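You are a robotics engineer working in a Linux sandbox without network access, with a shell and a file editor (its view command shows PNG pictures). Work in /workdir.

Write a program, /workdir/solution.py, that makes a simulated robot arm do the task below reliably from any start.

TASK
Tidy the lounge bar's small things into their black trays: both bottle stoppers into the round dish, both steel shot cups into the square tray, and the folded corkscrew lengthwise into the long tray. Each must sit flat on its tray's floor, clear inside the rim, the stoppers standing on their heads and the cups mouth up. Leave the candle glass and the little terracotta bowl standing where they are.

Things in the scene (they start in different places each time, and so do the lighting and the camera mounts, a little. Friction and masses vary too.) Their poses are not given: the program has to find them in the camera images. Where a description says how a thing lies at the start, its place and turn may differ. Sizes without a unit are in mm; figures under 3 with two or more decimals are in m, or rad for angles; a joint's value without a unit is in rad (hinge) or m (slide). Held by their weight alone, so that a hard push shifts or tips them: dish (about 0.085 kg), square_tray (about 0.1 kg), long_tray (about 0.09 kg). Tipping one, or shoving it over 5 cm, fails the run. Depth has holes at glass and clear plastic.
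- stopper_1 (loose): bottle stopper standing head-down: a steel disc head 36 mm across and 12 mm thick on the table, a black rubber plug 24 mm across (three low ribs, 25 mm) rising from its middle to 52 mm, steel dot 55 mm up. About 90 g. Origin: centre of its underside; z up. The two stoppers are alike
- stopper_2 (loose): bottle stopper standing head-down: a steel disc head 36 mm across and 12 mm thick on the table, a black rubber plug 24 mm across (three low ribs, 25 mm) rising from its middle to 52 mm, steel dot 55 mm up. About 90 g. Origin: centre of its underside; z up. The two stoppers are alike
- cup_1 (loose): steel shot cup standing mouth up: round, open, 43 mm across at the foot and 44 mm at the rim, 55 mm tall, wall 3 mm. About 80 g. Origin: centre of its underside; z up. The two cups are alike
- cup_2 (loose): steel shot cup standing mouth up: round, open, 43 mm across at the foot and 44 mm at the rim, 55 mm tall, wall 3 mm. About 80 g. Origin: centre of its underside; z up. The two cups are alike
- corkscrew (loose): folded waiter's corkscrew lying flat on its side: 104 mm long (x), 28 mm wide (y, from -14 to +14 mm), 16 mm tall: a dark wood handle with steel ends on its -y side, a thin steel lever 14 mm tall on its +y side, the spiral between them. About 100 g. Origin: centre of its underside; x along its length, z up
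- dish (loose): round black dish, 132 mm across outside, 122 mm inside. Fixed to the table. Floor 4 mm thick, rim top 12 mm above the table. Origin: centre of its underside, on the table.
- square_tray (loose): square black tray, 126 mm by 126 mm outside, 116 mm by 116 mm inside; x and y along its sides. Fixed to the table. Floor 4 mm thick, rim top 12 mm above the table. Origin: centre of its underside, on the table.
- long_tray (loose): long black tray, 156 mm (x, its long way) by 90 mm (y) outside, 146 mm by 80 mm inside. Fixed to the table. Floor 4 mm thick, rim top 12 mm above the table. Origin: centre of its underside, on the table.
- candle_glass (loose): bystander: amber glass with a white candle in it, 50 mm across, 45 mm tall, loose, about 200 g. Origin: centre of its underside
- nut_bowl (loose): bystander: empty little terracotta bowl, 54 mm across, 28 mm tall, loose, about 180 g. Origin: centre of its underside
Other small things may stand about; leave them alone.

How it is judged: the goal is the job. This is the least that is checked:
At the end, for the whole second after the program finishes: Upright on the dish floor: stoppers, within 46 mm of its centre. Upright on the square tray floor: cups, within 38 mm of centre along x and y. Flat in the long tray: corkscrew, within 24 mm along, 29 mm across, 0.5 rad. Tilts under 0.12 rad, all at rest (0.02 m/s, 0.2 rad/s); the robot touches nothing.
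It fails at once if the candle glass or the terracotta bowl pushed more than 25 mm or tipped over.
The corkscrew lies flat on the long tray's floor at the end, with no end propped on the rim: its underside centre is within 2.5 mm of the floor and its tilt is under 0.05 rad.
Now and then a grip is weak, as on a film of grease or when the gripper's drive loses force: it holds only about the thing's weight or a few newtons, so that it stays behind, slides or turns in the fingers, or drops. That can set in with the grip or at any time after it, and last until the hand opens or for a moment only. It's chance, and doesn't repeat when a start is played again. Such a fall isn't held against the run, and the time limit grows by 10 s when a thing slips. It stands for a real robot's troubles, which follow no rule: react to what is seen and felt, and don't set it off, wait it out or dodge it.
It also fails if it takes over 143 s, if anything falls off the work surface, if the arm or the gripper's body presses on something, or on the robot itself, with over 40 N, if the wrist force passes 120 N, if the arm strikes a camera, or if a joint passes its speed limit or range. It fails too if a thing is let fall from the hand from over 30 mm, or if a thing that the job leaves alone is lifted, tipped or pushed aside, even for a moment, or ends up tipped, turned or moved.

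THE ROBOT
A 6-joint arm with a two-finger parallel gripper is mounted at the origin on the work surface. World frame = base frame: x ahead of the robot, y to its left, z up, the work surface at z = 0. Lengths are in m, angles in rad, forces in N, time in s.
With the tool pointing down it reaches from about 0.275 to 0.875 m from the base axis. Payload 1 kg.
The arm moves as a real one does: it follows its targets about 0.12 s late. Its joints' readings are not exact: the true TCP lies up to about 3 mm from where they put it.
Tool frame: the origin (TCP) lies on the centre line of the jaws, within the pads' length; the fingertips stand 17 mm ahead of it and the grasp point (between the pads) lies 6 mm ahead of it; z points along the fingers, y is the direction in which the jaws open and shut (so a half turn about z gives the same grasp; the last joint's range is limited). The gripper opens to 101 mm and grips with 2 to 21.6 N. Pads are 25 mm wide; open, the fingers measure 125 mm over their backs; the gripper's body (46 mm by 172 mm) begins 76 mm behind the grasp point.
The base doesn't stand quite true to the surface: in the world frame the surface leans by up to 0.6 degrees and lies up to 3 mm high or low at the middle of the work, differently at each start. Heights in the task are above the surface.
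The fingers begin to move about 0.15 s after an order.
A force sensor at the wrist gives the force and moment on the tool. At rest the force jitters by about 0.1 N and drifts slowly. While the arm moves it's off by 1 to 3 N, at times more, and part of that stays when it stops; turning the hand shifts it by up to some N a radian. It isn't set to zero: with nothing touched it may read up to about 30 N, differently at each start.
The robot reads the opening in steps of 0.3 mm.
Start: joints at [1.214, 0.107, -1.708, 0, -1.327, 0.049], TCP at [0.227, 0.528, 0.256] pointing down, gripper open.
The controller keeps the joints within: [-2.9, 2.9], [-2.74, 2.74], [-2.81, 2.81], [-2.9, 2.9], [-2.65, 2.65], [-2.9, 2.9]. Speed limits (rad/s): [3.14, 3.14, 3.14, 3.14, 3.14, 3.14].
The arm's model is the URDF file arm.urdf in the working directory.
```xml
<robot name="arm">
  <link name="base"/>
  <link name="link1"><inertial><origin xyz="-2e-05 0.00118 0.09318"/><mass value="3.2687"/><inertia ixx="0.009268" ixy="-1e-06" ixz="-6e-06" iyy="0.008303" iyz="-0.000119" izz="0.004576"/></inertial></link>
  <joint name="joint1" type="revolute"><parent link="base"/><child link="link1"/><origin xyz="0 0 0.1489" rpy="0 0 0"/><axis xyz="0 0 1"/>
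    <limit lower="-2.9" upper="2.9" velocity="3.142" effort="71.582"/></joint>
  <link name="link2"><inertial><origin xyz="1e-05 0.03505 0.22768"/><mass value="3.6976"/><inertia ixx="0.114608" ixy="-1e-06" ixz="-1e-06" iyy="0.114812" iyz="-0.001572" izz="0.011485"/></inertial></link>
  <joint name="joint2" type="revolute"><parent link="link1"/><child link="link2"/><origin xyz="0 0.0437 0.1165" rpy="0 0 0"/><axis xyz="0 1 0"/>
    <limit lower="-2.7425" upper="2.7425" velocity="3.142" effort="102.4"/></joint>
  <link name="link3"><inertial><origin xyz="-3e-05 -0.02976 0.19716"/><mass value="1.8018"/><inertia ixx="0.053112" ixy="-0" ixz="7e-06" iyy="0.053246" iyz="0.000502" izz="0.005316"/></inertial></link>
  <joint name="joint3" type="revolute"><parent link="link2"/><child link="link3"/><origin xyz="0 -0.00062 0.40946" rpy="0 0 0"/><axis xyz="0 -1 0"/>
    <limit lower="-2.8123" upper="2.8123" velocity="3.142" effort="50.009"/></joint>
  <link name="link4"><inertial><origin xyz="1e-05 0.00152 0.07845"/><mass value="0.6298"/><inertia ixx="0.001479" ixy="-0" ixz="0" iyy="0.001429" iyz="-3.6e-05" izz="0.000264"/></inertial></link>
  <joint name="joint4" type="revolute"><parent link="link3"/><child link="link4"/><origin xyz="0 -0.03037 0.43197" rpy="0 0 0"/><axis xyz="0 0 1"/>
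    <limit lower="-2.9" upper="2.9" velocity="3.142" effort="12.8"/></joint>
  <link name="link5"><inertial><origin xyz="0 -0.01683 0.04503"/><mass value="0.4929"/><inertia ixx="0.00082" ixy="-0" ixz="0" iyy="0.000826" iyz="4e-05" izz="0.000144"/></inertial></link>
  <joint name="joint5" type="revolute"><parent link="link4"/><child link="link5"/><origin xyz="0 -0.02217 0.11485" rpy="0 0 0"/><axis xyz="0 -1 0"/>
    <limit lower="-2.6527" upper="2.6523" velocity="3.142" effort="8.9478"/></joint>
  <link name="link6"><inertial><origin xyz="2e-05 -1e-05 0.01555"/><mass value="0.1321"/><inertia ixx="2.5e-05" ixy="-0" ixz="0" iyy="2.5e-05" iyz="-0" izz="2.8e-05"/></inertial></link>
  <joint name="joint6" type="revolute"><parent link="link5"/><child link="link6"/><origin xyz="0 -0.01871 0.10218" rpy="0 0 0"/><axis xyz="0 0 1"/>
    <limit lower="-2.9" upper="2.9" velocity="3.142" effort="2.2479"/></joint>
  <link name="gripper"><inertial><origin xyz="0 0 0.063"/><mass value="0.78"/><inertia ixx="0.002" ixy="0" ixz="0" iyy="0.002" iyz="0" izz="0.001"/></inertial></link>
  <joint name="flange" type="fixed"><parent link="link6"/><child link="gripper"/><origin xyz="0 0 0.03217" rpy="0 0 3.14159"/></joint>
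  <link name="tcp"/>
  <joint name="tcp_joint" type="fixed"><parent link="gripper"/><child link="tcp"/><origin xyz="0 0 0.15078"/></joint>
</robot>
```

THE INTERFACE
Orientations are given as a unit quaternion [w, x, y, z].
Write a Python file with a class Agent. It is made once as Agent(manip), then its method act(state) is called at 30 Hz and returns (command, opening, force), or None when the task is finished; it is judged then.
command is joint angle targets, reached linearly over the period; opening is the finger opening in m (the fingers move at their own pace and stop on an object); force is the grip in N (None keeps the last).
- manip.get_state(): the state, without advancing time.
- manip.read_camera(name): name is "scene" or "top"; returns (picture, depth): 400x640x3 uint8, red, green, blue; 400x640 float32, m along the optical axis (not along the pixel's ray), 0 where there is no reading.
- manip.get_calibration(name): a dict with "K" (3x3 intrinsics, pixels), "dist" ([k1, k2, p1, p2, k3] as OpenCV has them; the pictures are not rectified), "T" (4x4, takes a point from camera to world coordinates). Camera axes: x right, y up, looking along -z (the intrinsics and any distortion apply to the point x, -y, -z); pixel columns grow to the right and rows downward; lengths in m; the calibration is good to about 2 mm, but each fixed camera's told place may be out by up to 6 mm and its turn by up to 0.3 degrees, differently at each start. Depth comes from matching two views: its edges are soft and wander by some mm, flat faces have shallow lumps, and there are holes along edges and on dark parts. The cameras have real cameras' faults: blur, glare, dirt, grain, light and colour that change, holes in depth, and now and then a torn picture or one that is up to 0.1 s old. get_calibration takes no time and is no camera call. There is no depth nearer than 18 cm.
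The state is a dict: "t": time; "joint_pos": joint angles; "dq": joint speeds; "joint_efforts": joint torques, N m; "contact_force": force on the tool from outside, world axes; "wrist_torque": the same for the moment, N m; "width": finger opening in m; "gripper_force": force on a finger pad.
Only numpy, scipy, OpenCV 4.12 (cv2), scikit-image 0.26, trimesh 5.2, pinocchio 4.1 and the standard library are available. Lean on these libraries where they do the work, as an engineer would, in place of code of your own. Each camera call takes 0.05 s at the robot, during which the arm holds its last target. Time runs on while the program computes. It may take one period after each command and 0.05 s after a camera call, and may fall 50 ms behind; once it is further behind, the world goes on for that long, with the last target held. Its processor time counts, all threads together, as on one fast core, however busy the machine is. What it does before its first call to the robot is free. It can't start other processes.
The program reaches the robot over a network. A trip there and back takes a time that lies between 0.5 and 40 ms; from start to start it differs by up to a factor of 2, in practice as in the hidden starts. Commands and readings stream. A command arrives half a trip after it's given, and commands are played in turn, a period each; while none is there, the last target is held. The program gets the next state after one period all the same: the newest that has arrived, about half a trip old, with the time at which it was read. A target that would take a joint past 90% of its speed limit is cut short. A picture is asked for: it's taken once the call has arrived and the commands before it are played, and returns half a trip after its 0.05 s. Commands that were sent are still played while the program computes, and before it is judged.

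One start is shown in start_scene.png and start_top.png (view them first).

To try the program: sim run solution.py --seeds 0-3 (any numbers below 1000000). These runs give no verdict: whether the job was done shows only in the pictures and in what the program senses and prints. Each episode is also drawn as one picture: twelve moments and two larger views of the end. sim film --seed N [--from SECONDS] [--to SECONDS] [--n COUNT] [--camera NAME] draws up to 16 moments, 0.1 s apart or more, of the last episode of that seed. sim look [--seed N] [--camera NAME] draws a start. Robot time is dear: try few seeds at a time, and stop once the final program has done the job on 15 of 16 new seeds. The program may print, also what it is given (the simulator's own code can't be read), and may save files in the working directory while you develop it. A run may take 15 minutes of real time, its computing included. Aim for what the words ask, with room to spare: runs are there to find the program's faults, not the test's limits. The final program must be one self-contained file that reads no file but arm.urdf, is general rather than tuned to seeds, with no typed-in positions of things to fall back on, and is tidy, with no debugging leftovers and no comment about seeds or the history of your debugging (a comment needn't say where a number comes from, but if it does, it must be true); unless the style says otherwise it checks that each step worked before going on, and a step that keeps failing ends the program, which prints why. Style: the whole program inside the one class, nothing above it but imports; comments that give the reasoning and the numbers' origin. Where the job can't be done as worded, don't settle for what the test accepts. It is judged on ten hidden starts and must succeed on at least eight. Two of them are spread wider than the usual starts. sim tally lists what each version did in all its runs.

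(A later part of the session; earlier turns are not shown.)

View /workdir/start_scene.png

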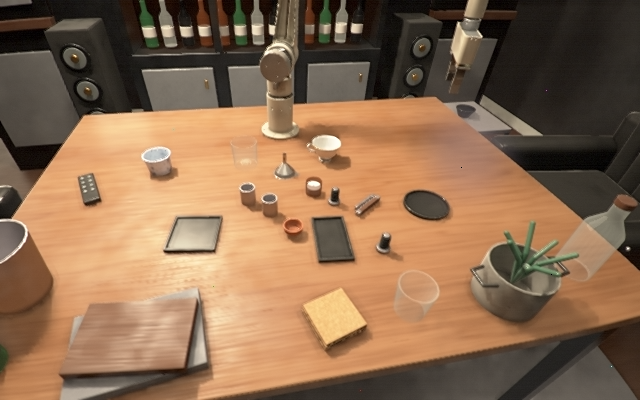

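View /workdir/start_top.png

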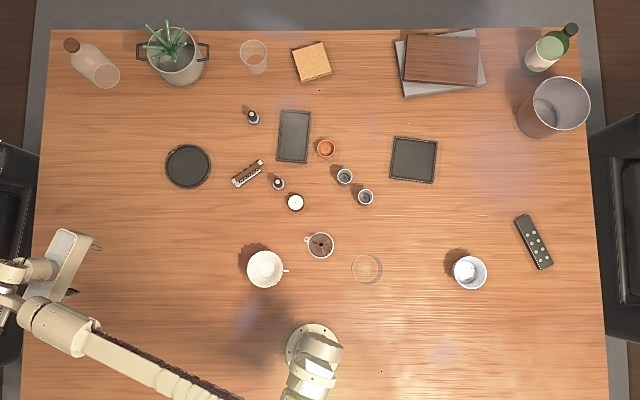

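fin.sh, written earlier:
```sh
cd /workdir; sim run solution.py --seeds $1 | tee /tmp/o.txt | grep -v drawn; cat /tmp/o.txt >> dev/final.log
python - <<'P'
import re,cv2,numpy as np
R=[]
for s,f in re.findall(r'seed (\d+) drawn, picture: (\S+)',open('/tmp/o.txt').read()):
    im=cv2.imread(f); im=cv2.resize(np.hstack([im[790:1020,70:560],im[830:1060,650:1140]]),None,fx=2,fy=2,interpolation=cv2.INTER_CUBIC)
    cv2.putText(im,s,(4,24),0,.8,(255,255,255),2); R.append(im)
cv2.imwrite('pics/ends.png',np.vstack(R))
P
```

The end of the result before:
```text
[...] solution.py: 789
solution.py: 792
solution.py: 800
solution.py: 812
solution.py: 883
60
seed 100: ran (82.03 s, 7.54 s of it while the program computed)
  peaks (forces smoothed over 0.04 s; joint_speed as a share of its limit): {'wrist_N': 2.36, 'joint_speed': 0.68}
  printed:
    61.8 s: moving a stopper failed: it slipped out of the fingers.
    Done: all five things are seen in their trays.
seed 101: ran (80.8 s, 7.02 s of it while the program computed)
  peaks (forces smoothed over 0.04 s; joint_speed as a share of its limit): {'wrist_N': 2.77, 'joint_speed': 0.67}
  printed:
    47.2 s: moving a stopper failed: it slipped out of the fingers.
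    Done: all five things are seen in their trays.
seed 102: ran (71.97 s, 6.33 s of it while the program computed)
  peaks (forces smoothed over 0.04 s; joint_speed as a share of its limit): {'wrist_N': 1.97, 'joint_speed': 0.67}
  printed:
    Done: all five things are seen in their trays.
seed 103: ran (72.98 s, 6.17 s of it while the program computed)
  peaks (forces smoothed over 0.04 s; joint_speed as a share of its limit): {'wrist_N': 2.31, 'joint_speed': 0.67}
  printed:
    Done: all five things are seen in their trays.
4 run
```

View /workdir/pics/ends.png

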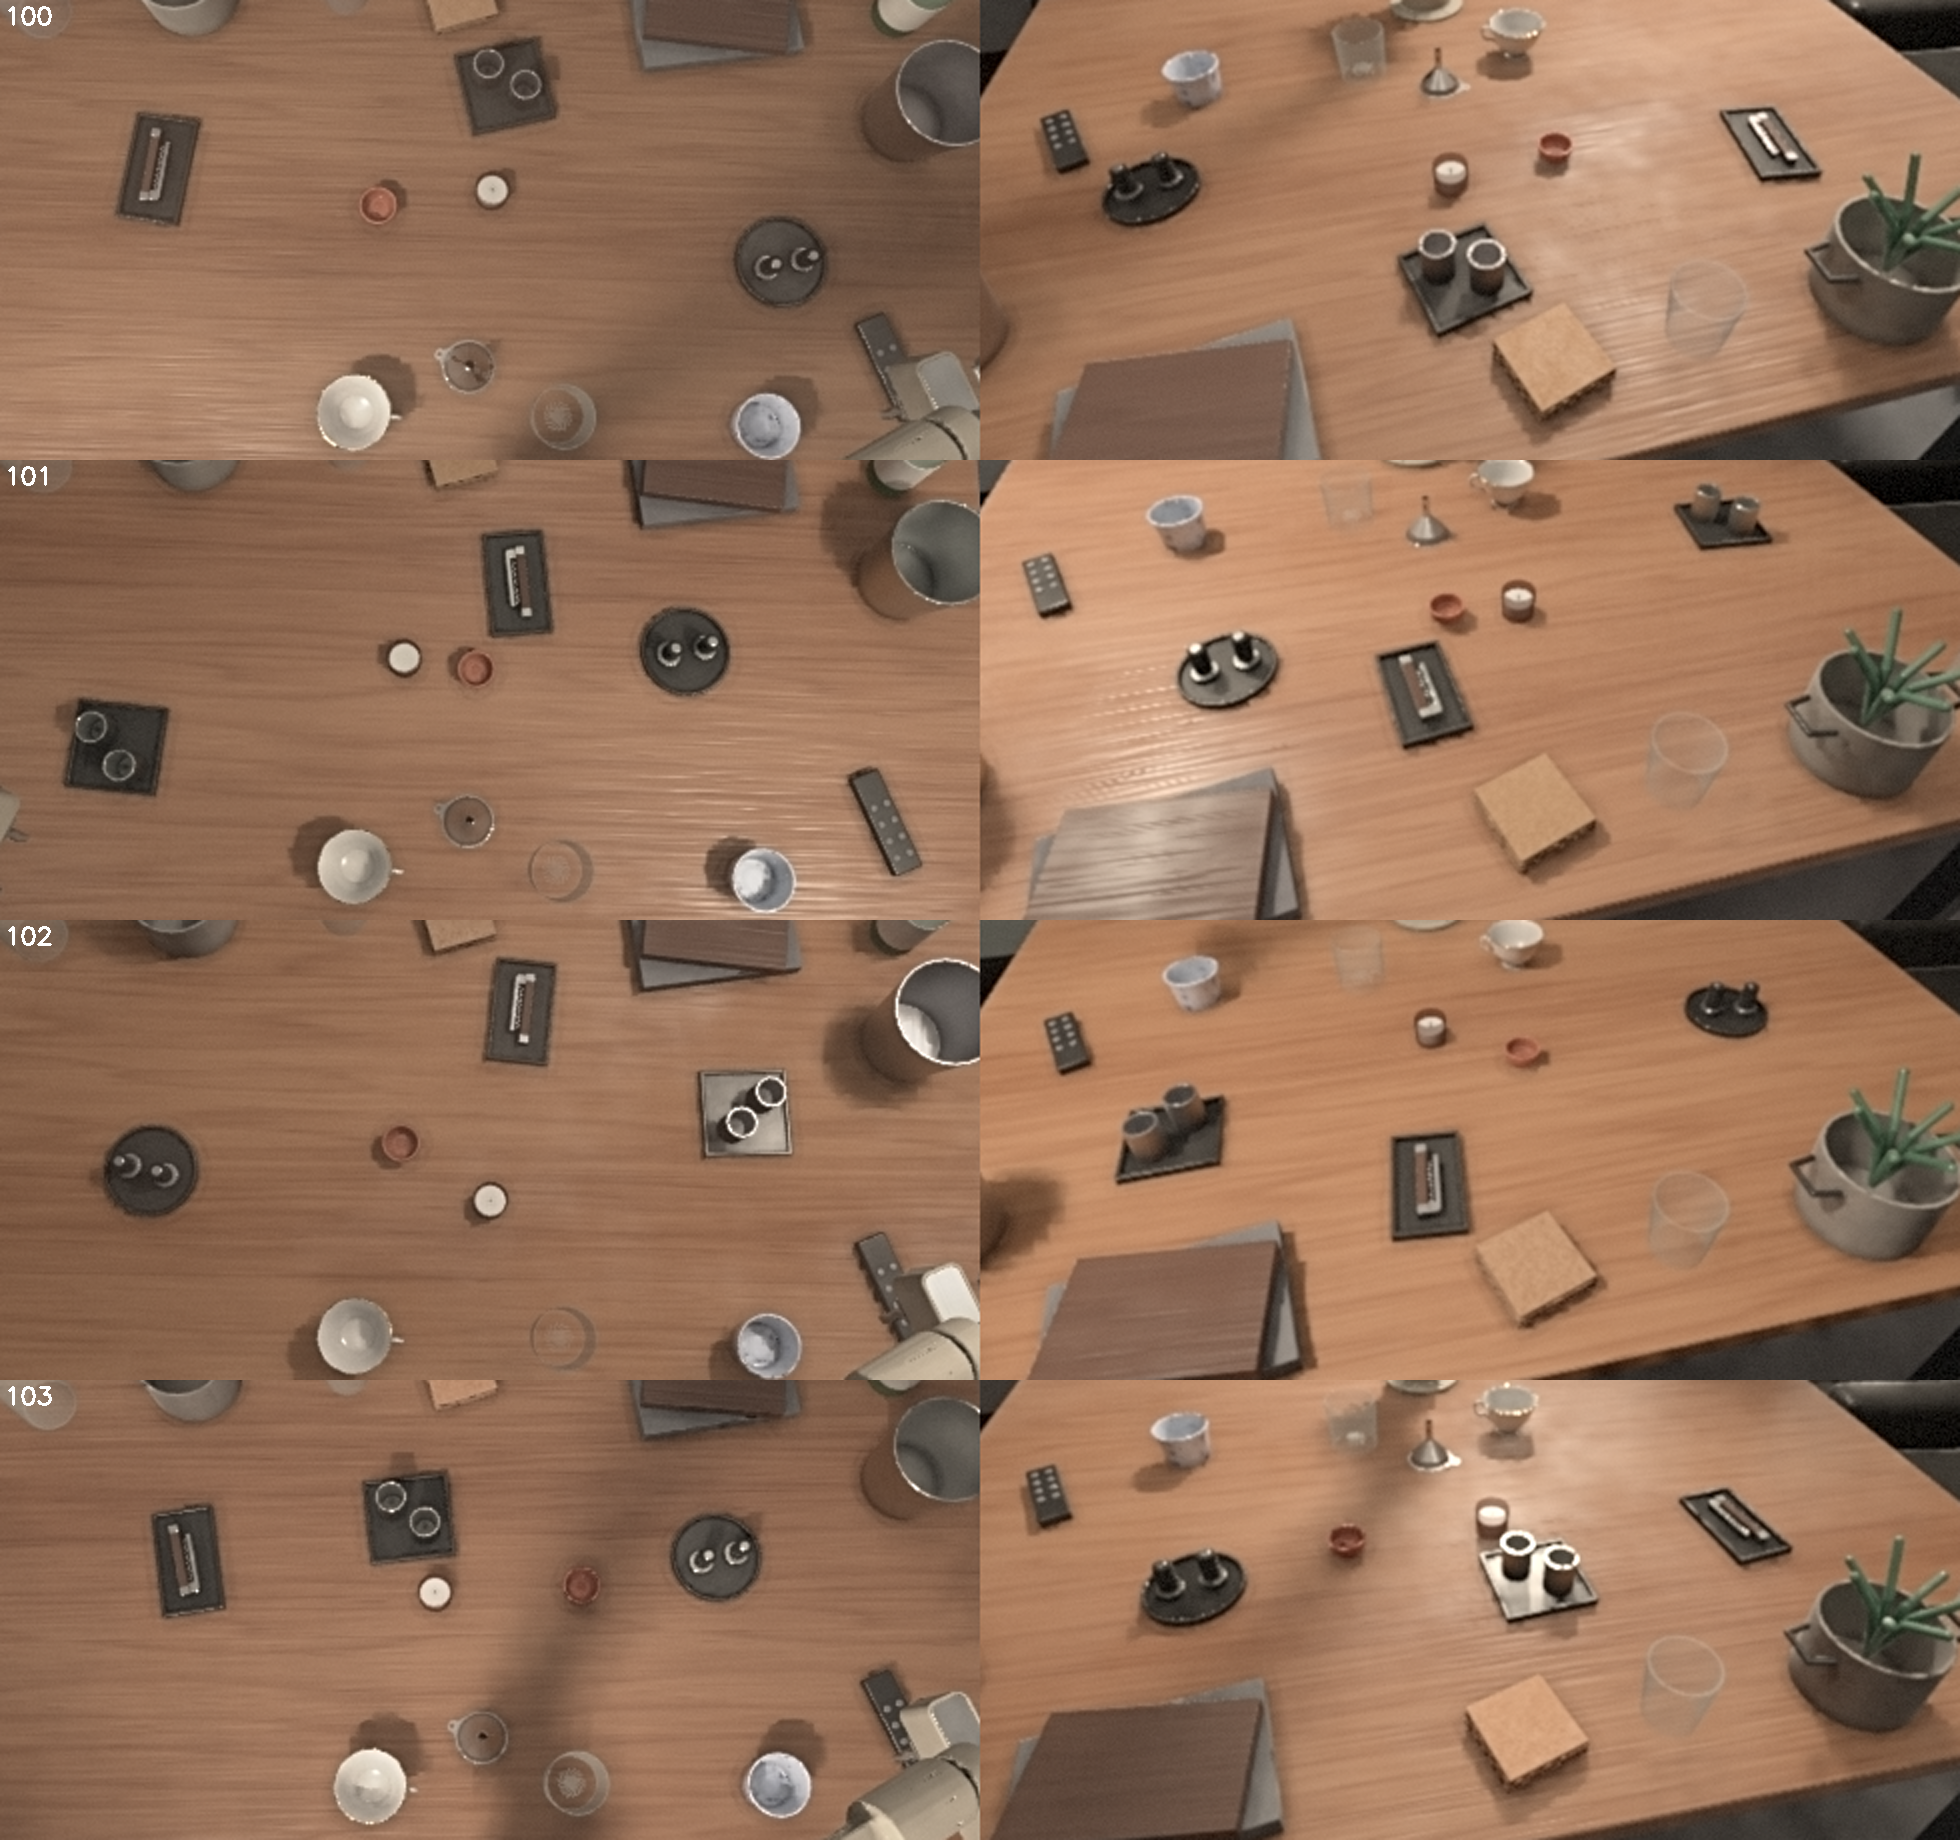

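```bash
cd /workdir; bash dev/fin.sh 104-107; sim tally
```

View /workdir/pics/ends.png

```text
seed 104: ran (91.99 s, 8.4 s of it while the program computed)
  peaks (forces smoothed over 0.04 s; joint_speed as a share of its limit): {'wrist_N': 2.48, 'joint_speed': 0.66}
  printed:
    35.0 s: moving a corkscrew failed: it slipped out of the fingers.
    43.6 s: moving a corkscrew failed: it slipped out of the fingers.
    Done: all five things are seen in their trays.
seed 105: ran (77.77 s, 7.19 s of it while the program computed)
  peaks (forces smoothed over 0.04 s; joint_speed as a share of its limit): {'wrist_N': 3.0, 'joint_speed': 0.65}
  printed:
    8.7 s: moving a cup failed: it slipped out of the fingers.
    Done: all five things are seen in their trays.
seed 106: ran (70.51 s, 6.95 s of it while the program computed)
  peaks (forces smoothed over 0.04 s; joint_speed as a share of its limit): {'wrist_N': 2.23, 'joint_speed': 0.68}
  printed:
    Done: all five things are seen in their trays.
seed 107: ran (70.52 s, 6.25 s of it while the program computed)
  peaks (forces smoothed over 0.04 s; joint_speed as a share of its limit): {'wrist_N': 2.89, 'joint_speed': 0.67}
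  printed:
    Done: all five things are seen in their trays.
4 run
version 1, dev/grab.py: 2 runs, on seeds 0-1; peak wrist force 1 N, highest fall 0 mm, largest shift of a thing to be left alone 0 mm
version 2, dev/probe.py: 2 runs, on seeds 2-3; peak wrist force 1 N, highest fall 0 mm, largest shift of a thing to be left alone 0 mm
version 3, dev/grab.py: 8 runs, on seeds 4-11; peak wrist force 1 N, highest fall 0 mm, largest shift of a thing to be left alone 0 mm
version 4, dev/probe.py: 2 runs, on seeds 2-3; peak wrist force 1 N, highest fall 0 mm, largest shift of a thing to be left alone 0 mm
version 5, dev/logged.py: 1 runs, on seeds 0; peak wrist force 5 N, highest fall 0 mm, largest shift of a thing to be left alone 0 mm
version 6, dev/logged.py: 4 runs, on seeds 8-11; peak wrist force 3 N, highest fall 0 mm, largest shift of a thing to be left alone 0 mm
version 7, dev/logged.py: 4 runs, on seeds 4-7; peak wrist force 3 N, highest fall 1 mm, largest shift of a thing to be left alone 0 mm
version 8, dev/logged.py: 3 runs, on seeds 4-6; peak wrist force 6 N, highest fall 0 mm, largest shift of a thing to be left alone 0 mm
version 9, solution.py as it stands: 8 runs, on seeds 100-107; peak wrist force 3 N, highest fall 0 mm, largest shift of a thing to be left alone 0 mm
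```

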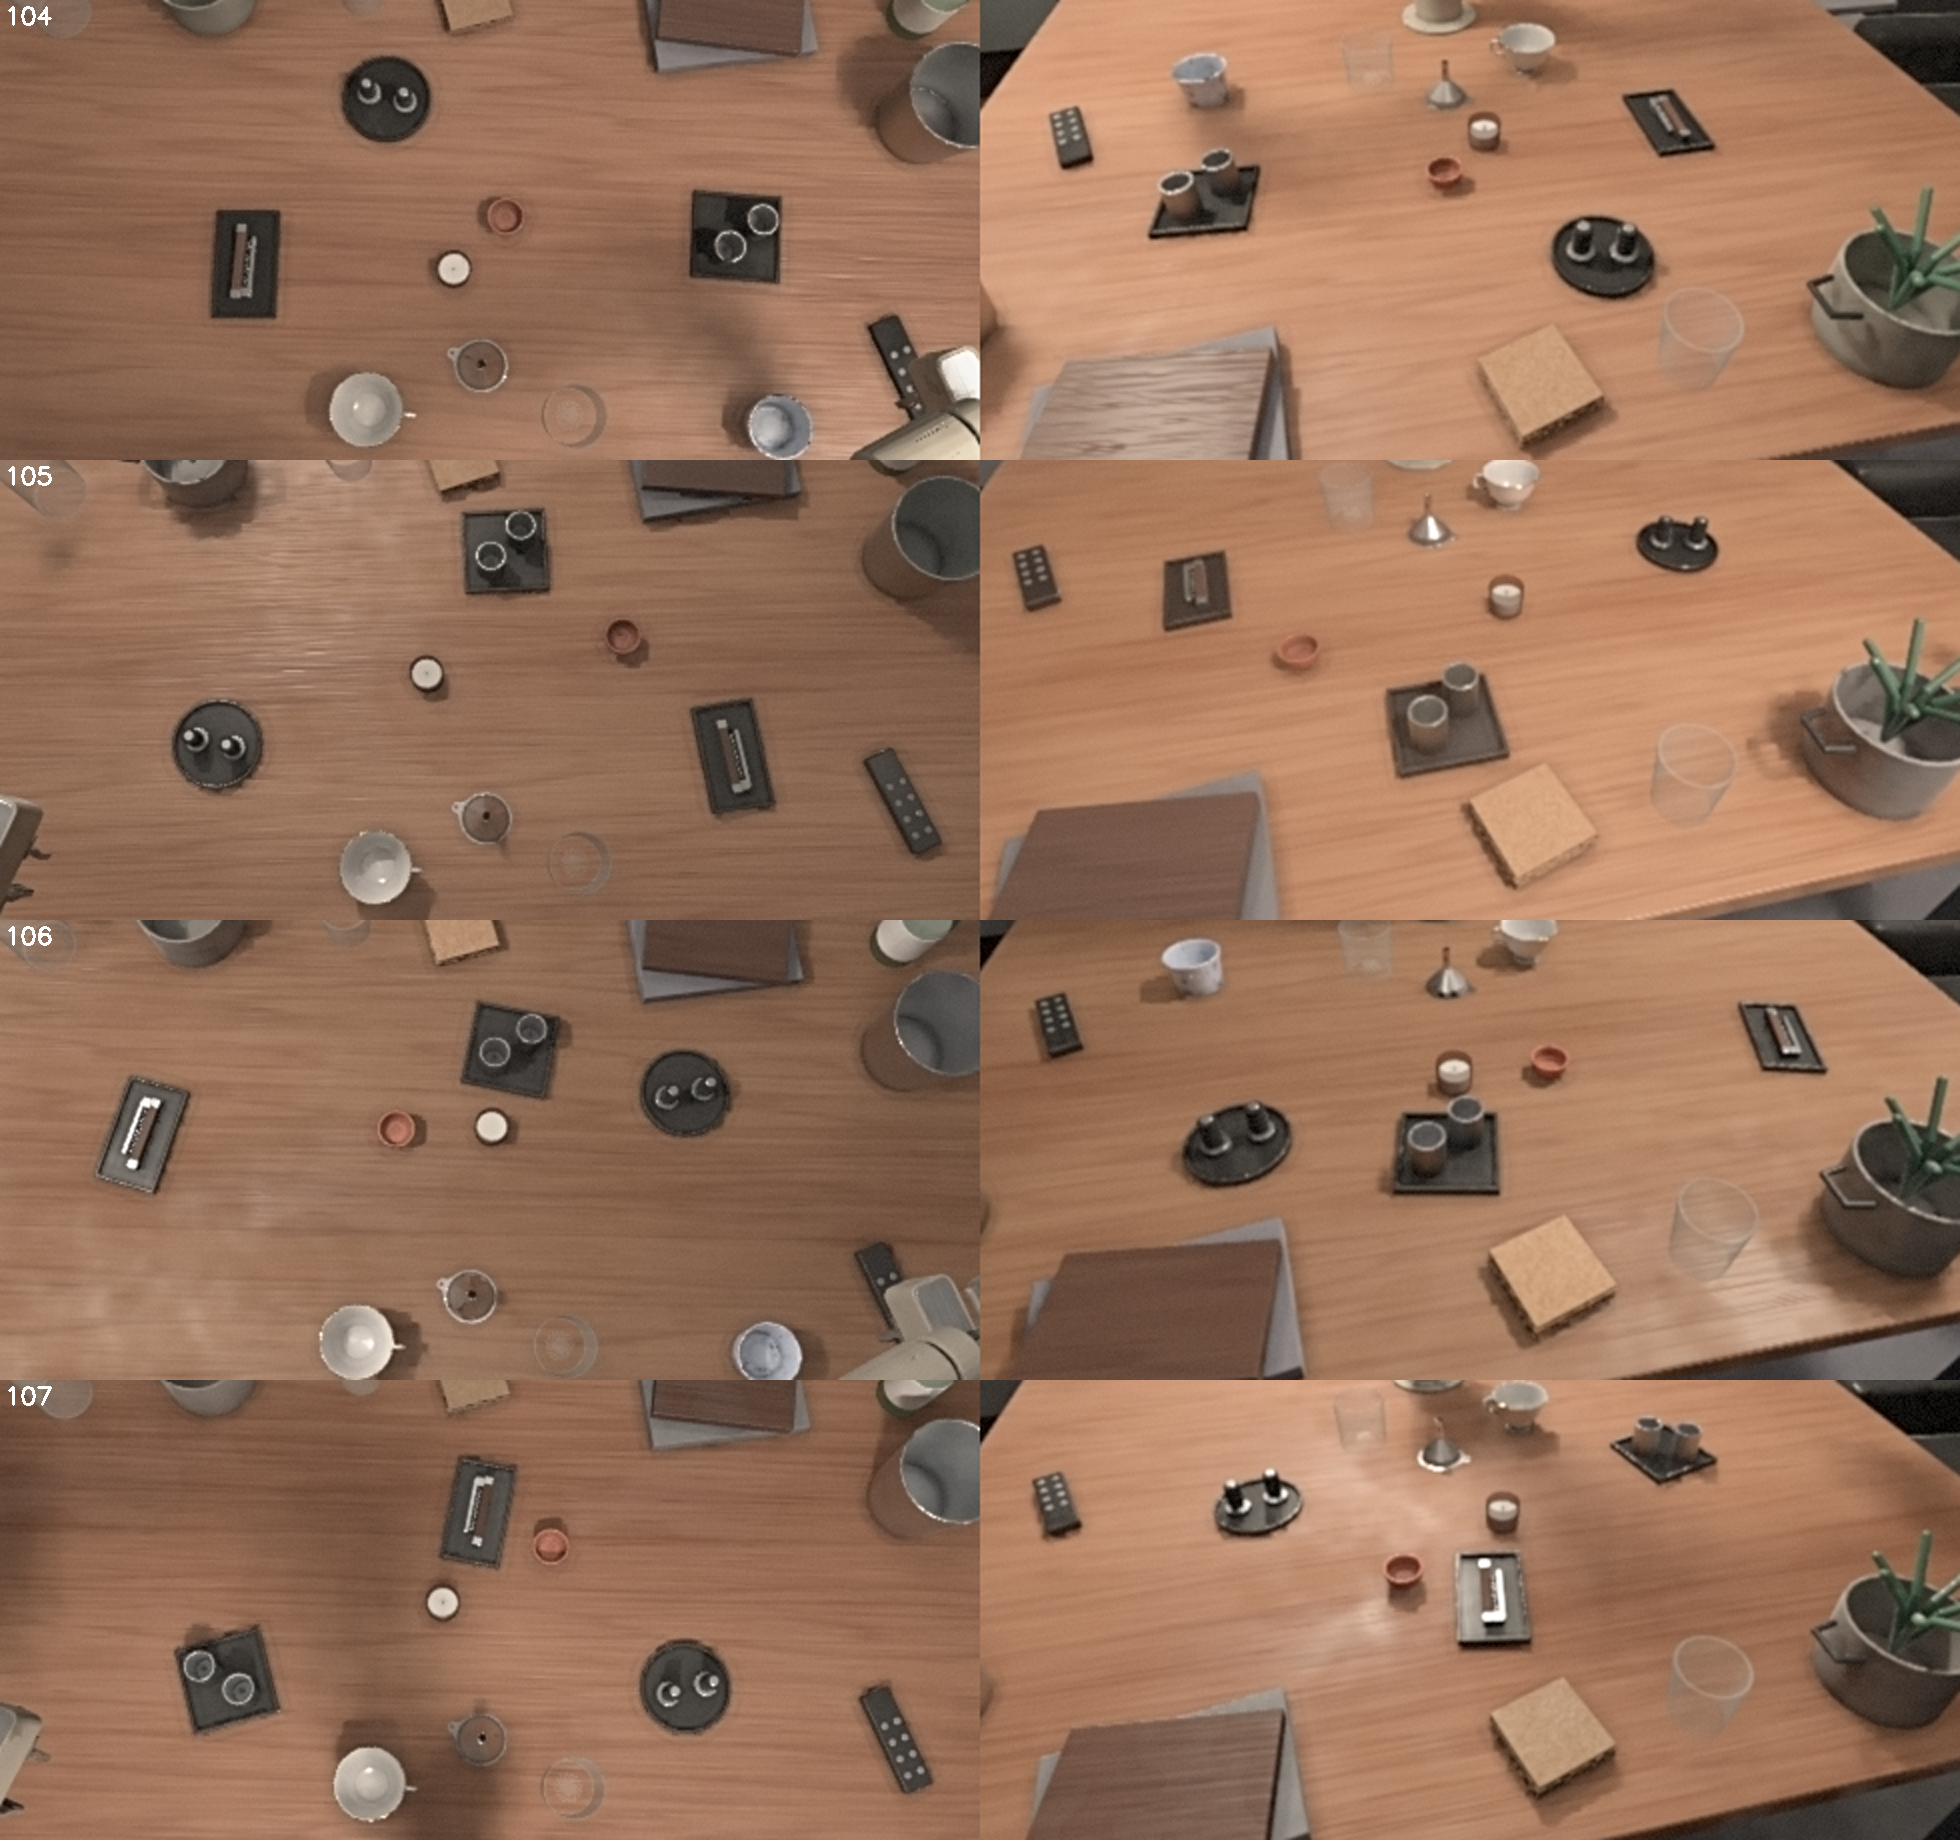

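```bash
cd /workdir; bash dev/fin.sh 108-111; cp pics/ends.png pics/ends_a.png; bash dev/fin.sh 112-115; sim tally | tail -1
```

View /workdir/pics/ends_a.png

View /workdir/pics/ends.png

```text
seed 108: ran (71.66 s, 7.32 s of it while the program computed)
  peaks (forces smoothed over 0.04 s; joint_speed as a share of its limit): {'wrist_N': 2.48, 'joint_speed': 0.67}
  printed:
    Done: all five things are seen in their trays.
seed 109: ran (66.45 s, 6.79 s of it while the program computed)
  peaks (forces smoothed over 0.04 s; joint_speed as a share of its limit): {'wrist_N': 2.33, 'joint_speed': 0.68}
  printed:
    Done: all five things are seen in their trays.
seed 110: ran (72.93 s, 8.25 s of it while the program computed)
  peaks (forces smoothed over 0.04 s; joint_speed as a share of its limit): {'wrist_N': 2.84, 'joint_speed': 0.68}
  printed:
    32.2 s: moving a cup failed: it slipped out of the fingers.
    Done: all five things are seen in their trays.
seed 111: ran (72.59 s, 7.34 s of it while the program computed)
  peaks (forces smoothed over 0.04 s; joint_speed as a share of its limit): {'wrist_N': 3.19, 'joint_speed': 0.67}
  printed:
    Done: all five things are seen in their trays.
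4 run
seed 112: ran (78.88 s, 8.18 s of it while the program computed)
  peaks (forces smoothed over 0.04 s; joint_speed as a share of its limit): {'wrist_N': 6.13, 'joint_speed': 0.67}
  printed:
    33.2 s: moving a stopper failed: it slipped out of the fingers.
    71.8 s: the stopper touched down early.
    Done: all five things are seen in their trays.
seed 113: ran (66.38 s, 7.87 s of it while the program computed)
  peaks (forces smoothed over 0.04 s; joint_speed as a share of its limit): {'wrist_N': 2.3, 'joint_speed': 0.64}
  printed:
    Done: all five things are seen in their trays.
seed 114: ran (70.32 s, 6.67 s of it while the program computed)
  peaks (forces smoothed over 0.04 s; joint_speed as a share of its limit): {'wrist_N': 4.33, 'joint_speed': 0.67}
  printed:
    Done: all five things are seen in their trays.
seed 115: ran (69.53 s, 7.12 s of it while the program computed)
  peaks (forces smoothed over 0.04 s; joint_speed as a share of its limit): {'wrist_N': 2.28, 'joint_speed': 0.62}
  printed:
    Done: all five things are seen in their trays.
4 run
version 9, solution.py as it stands: 16 runs, on seeds 100-115; peak wrist force 6 N, highest fall 0 mm, largest shift of a thing to be left alone 0 mm
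```

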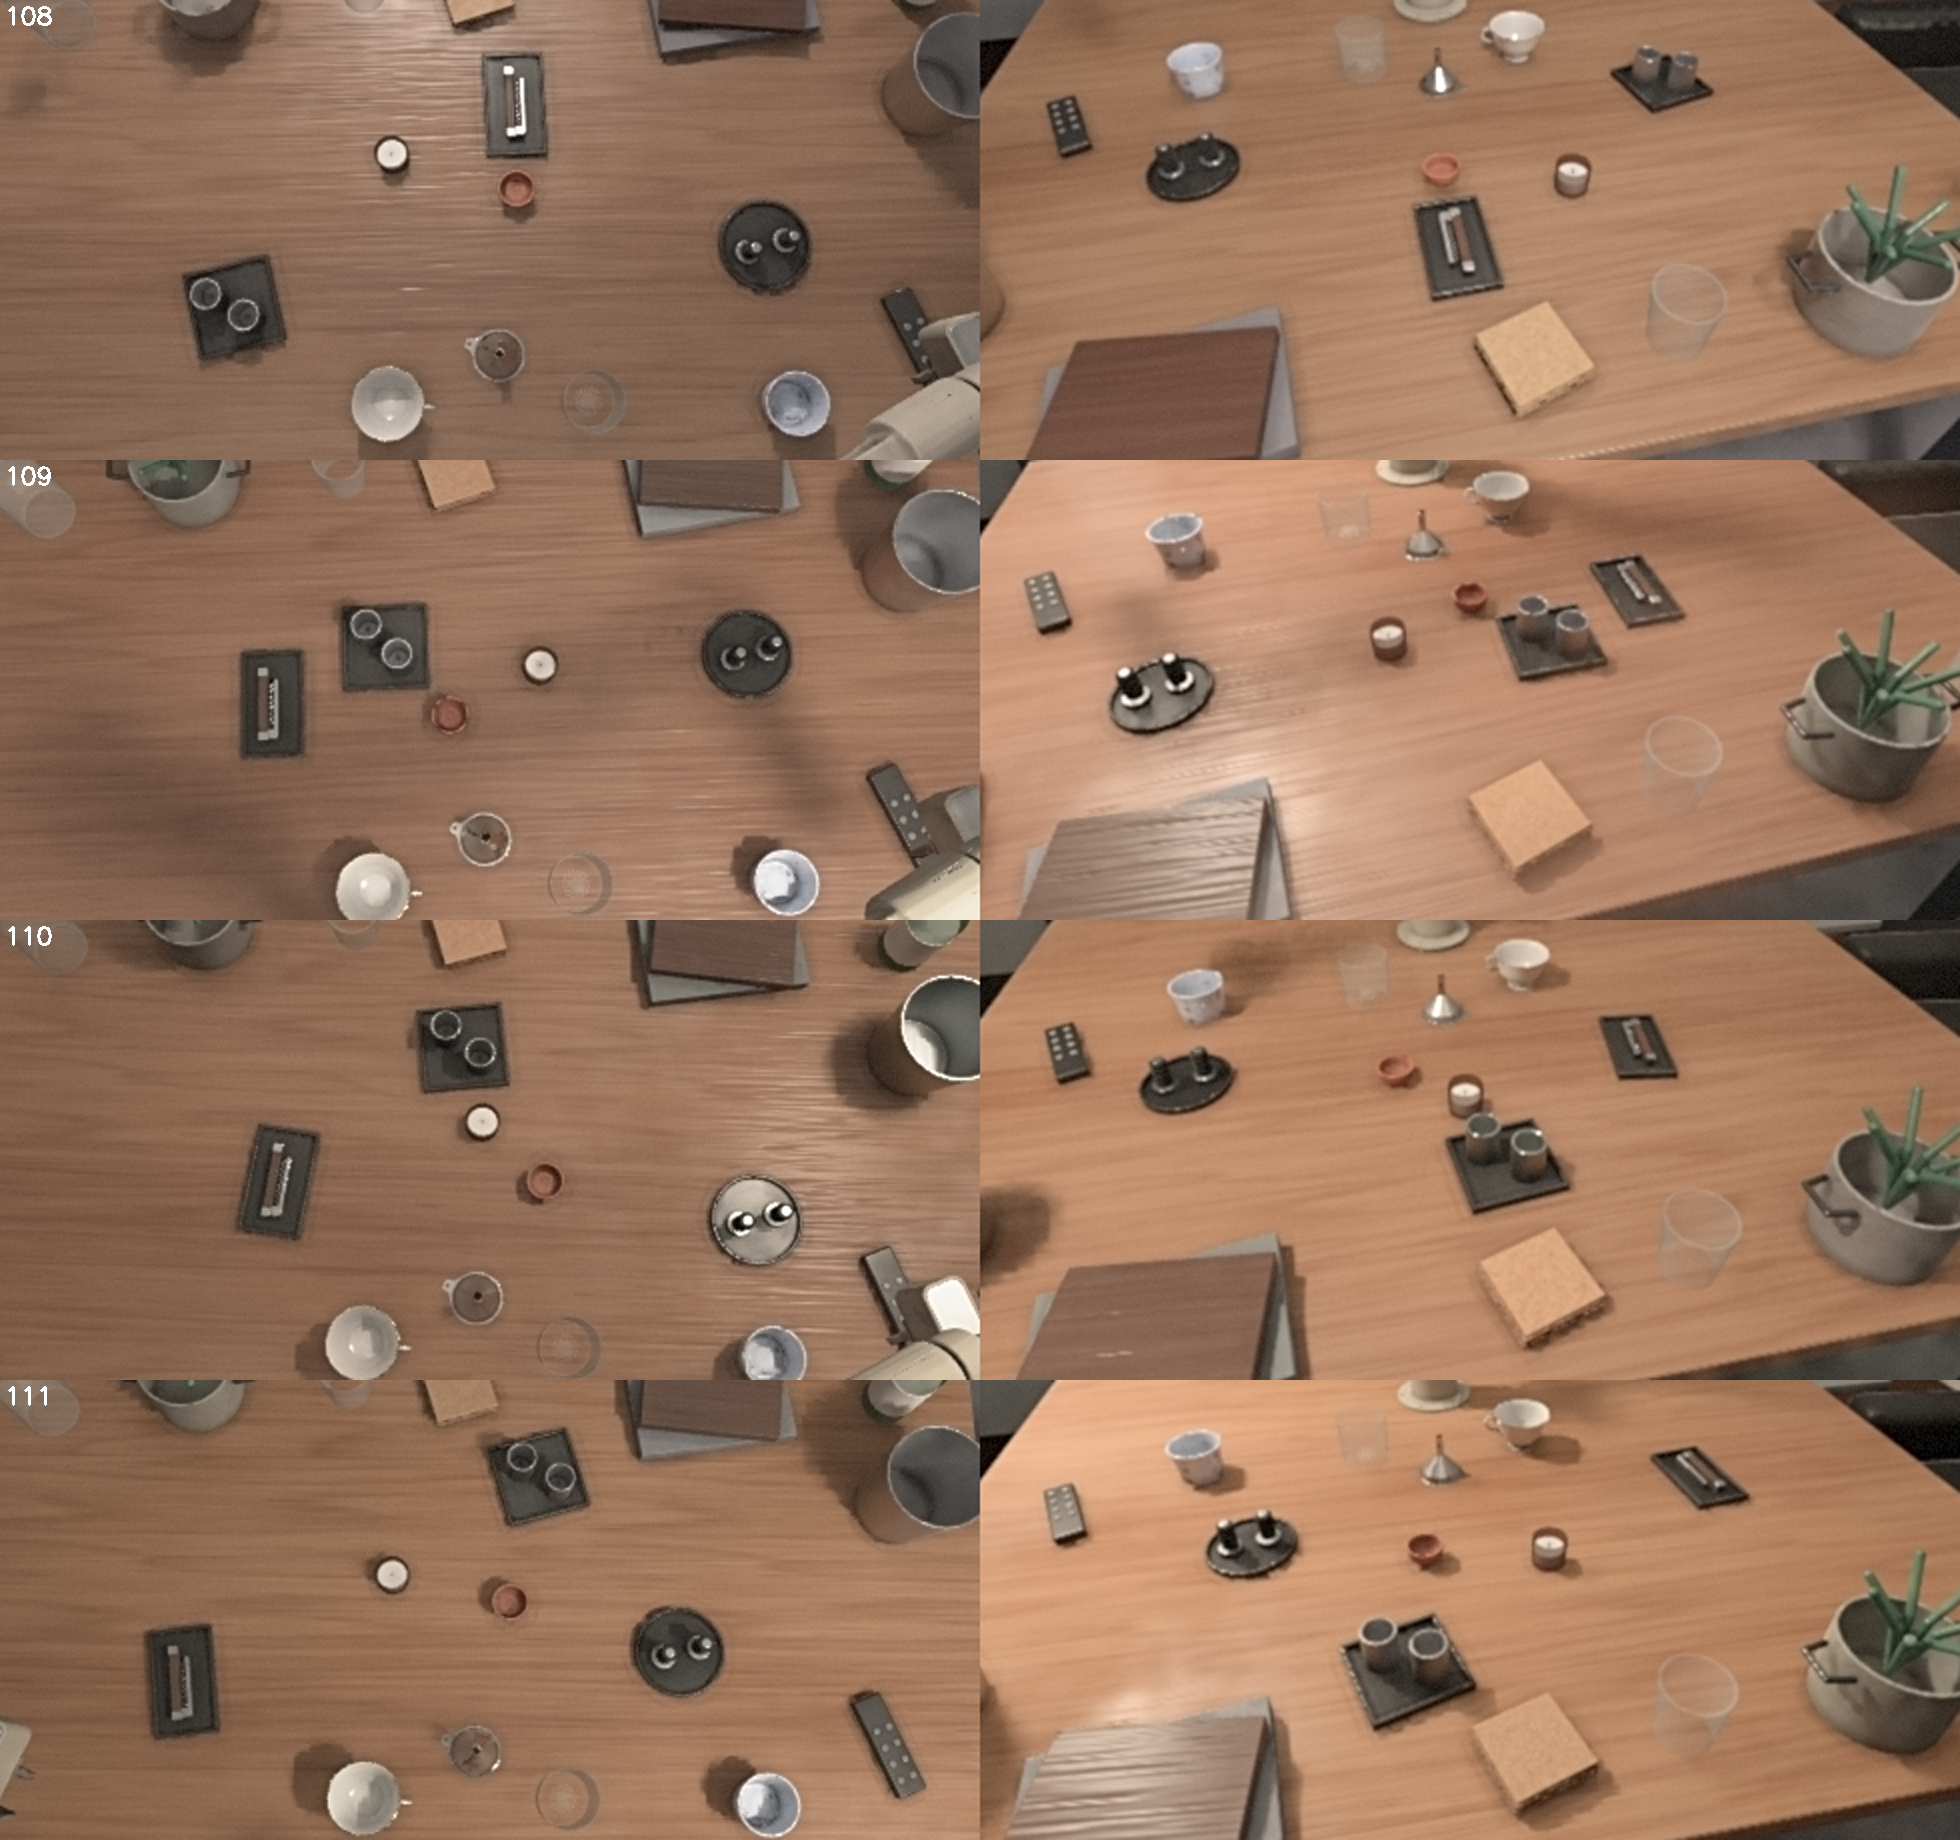

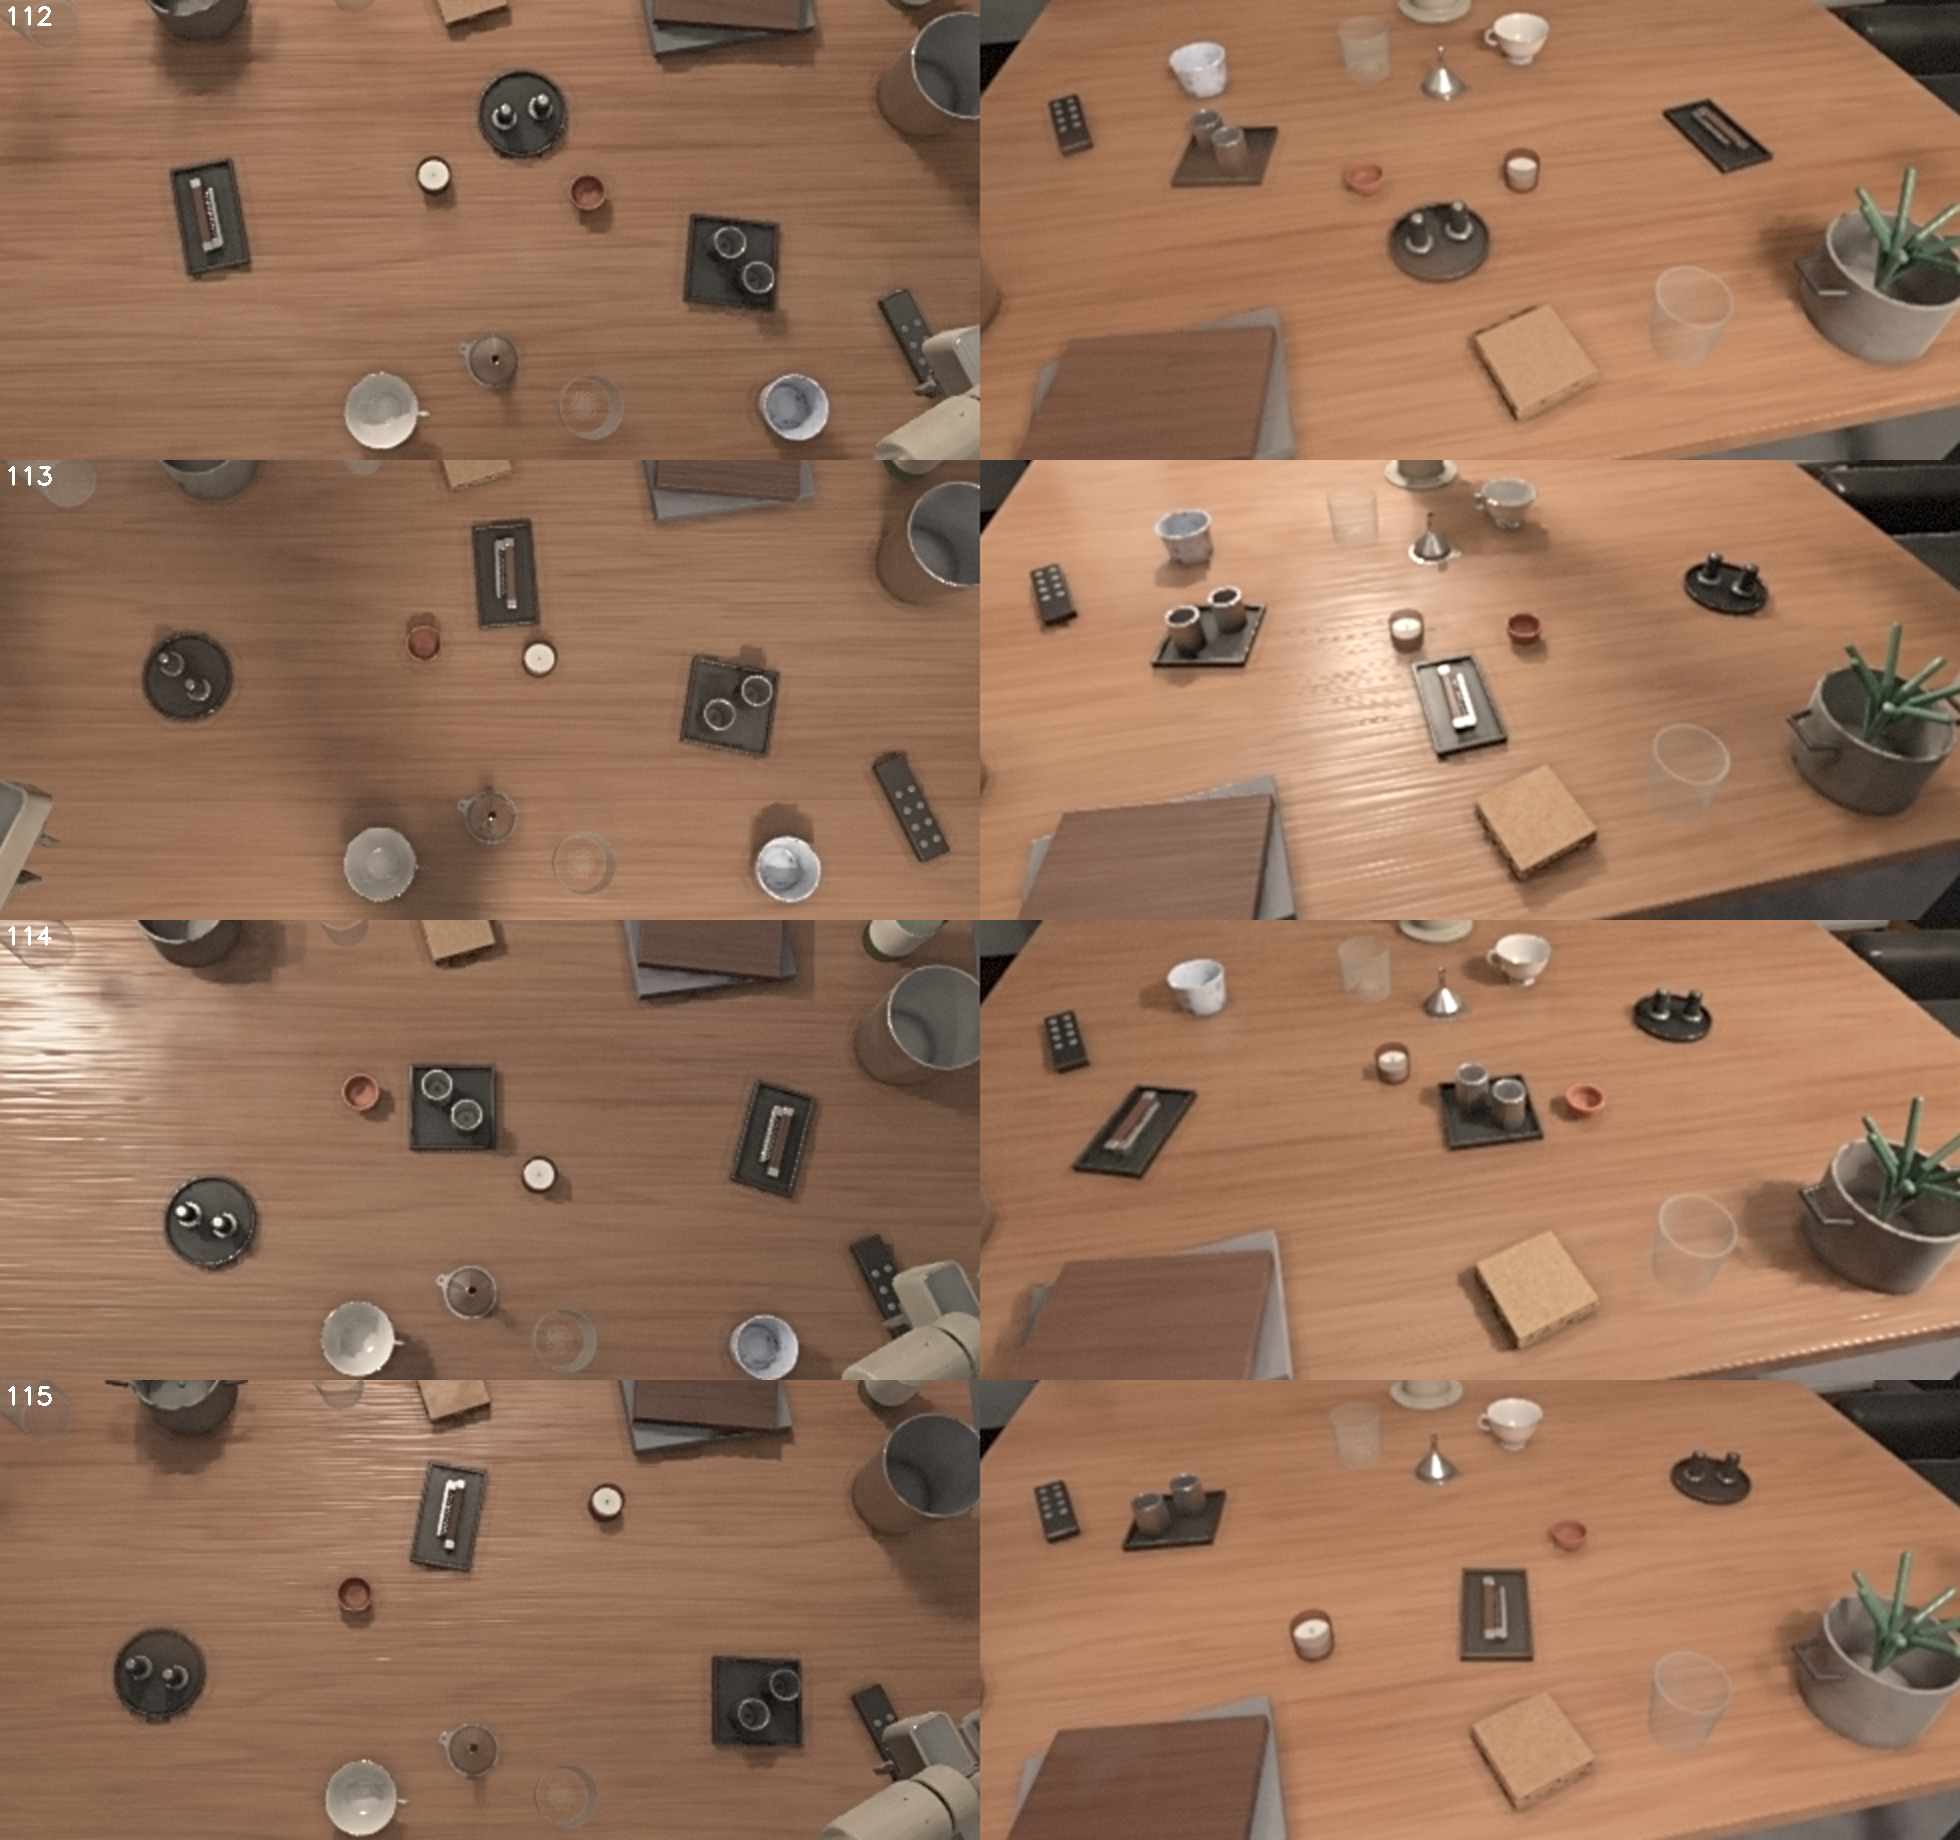

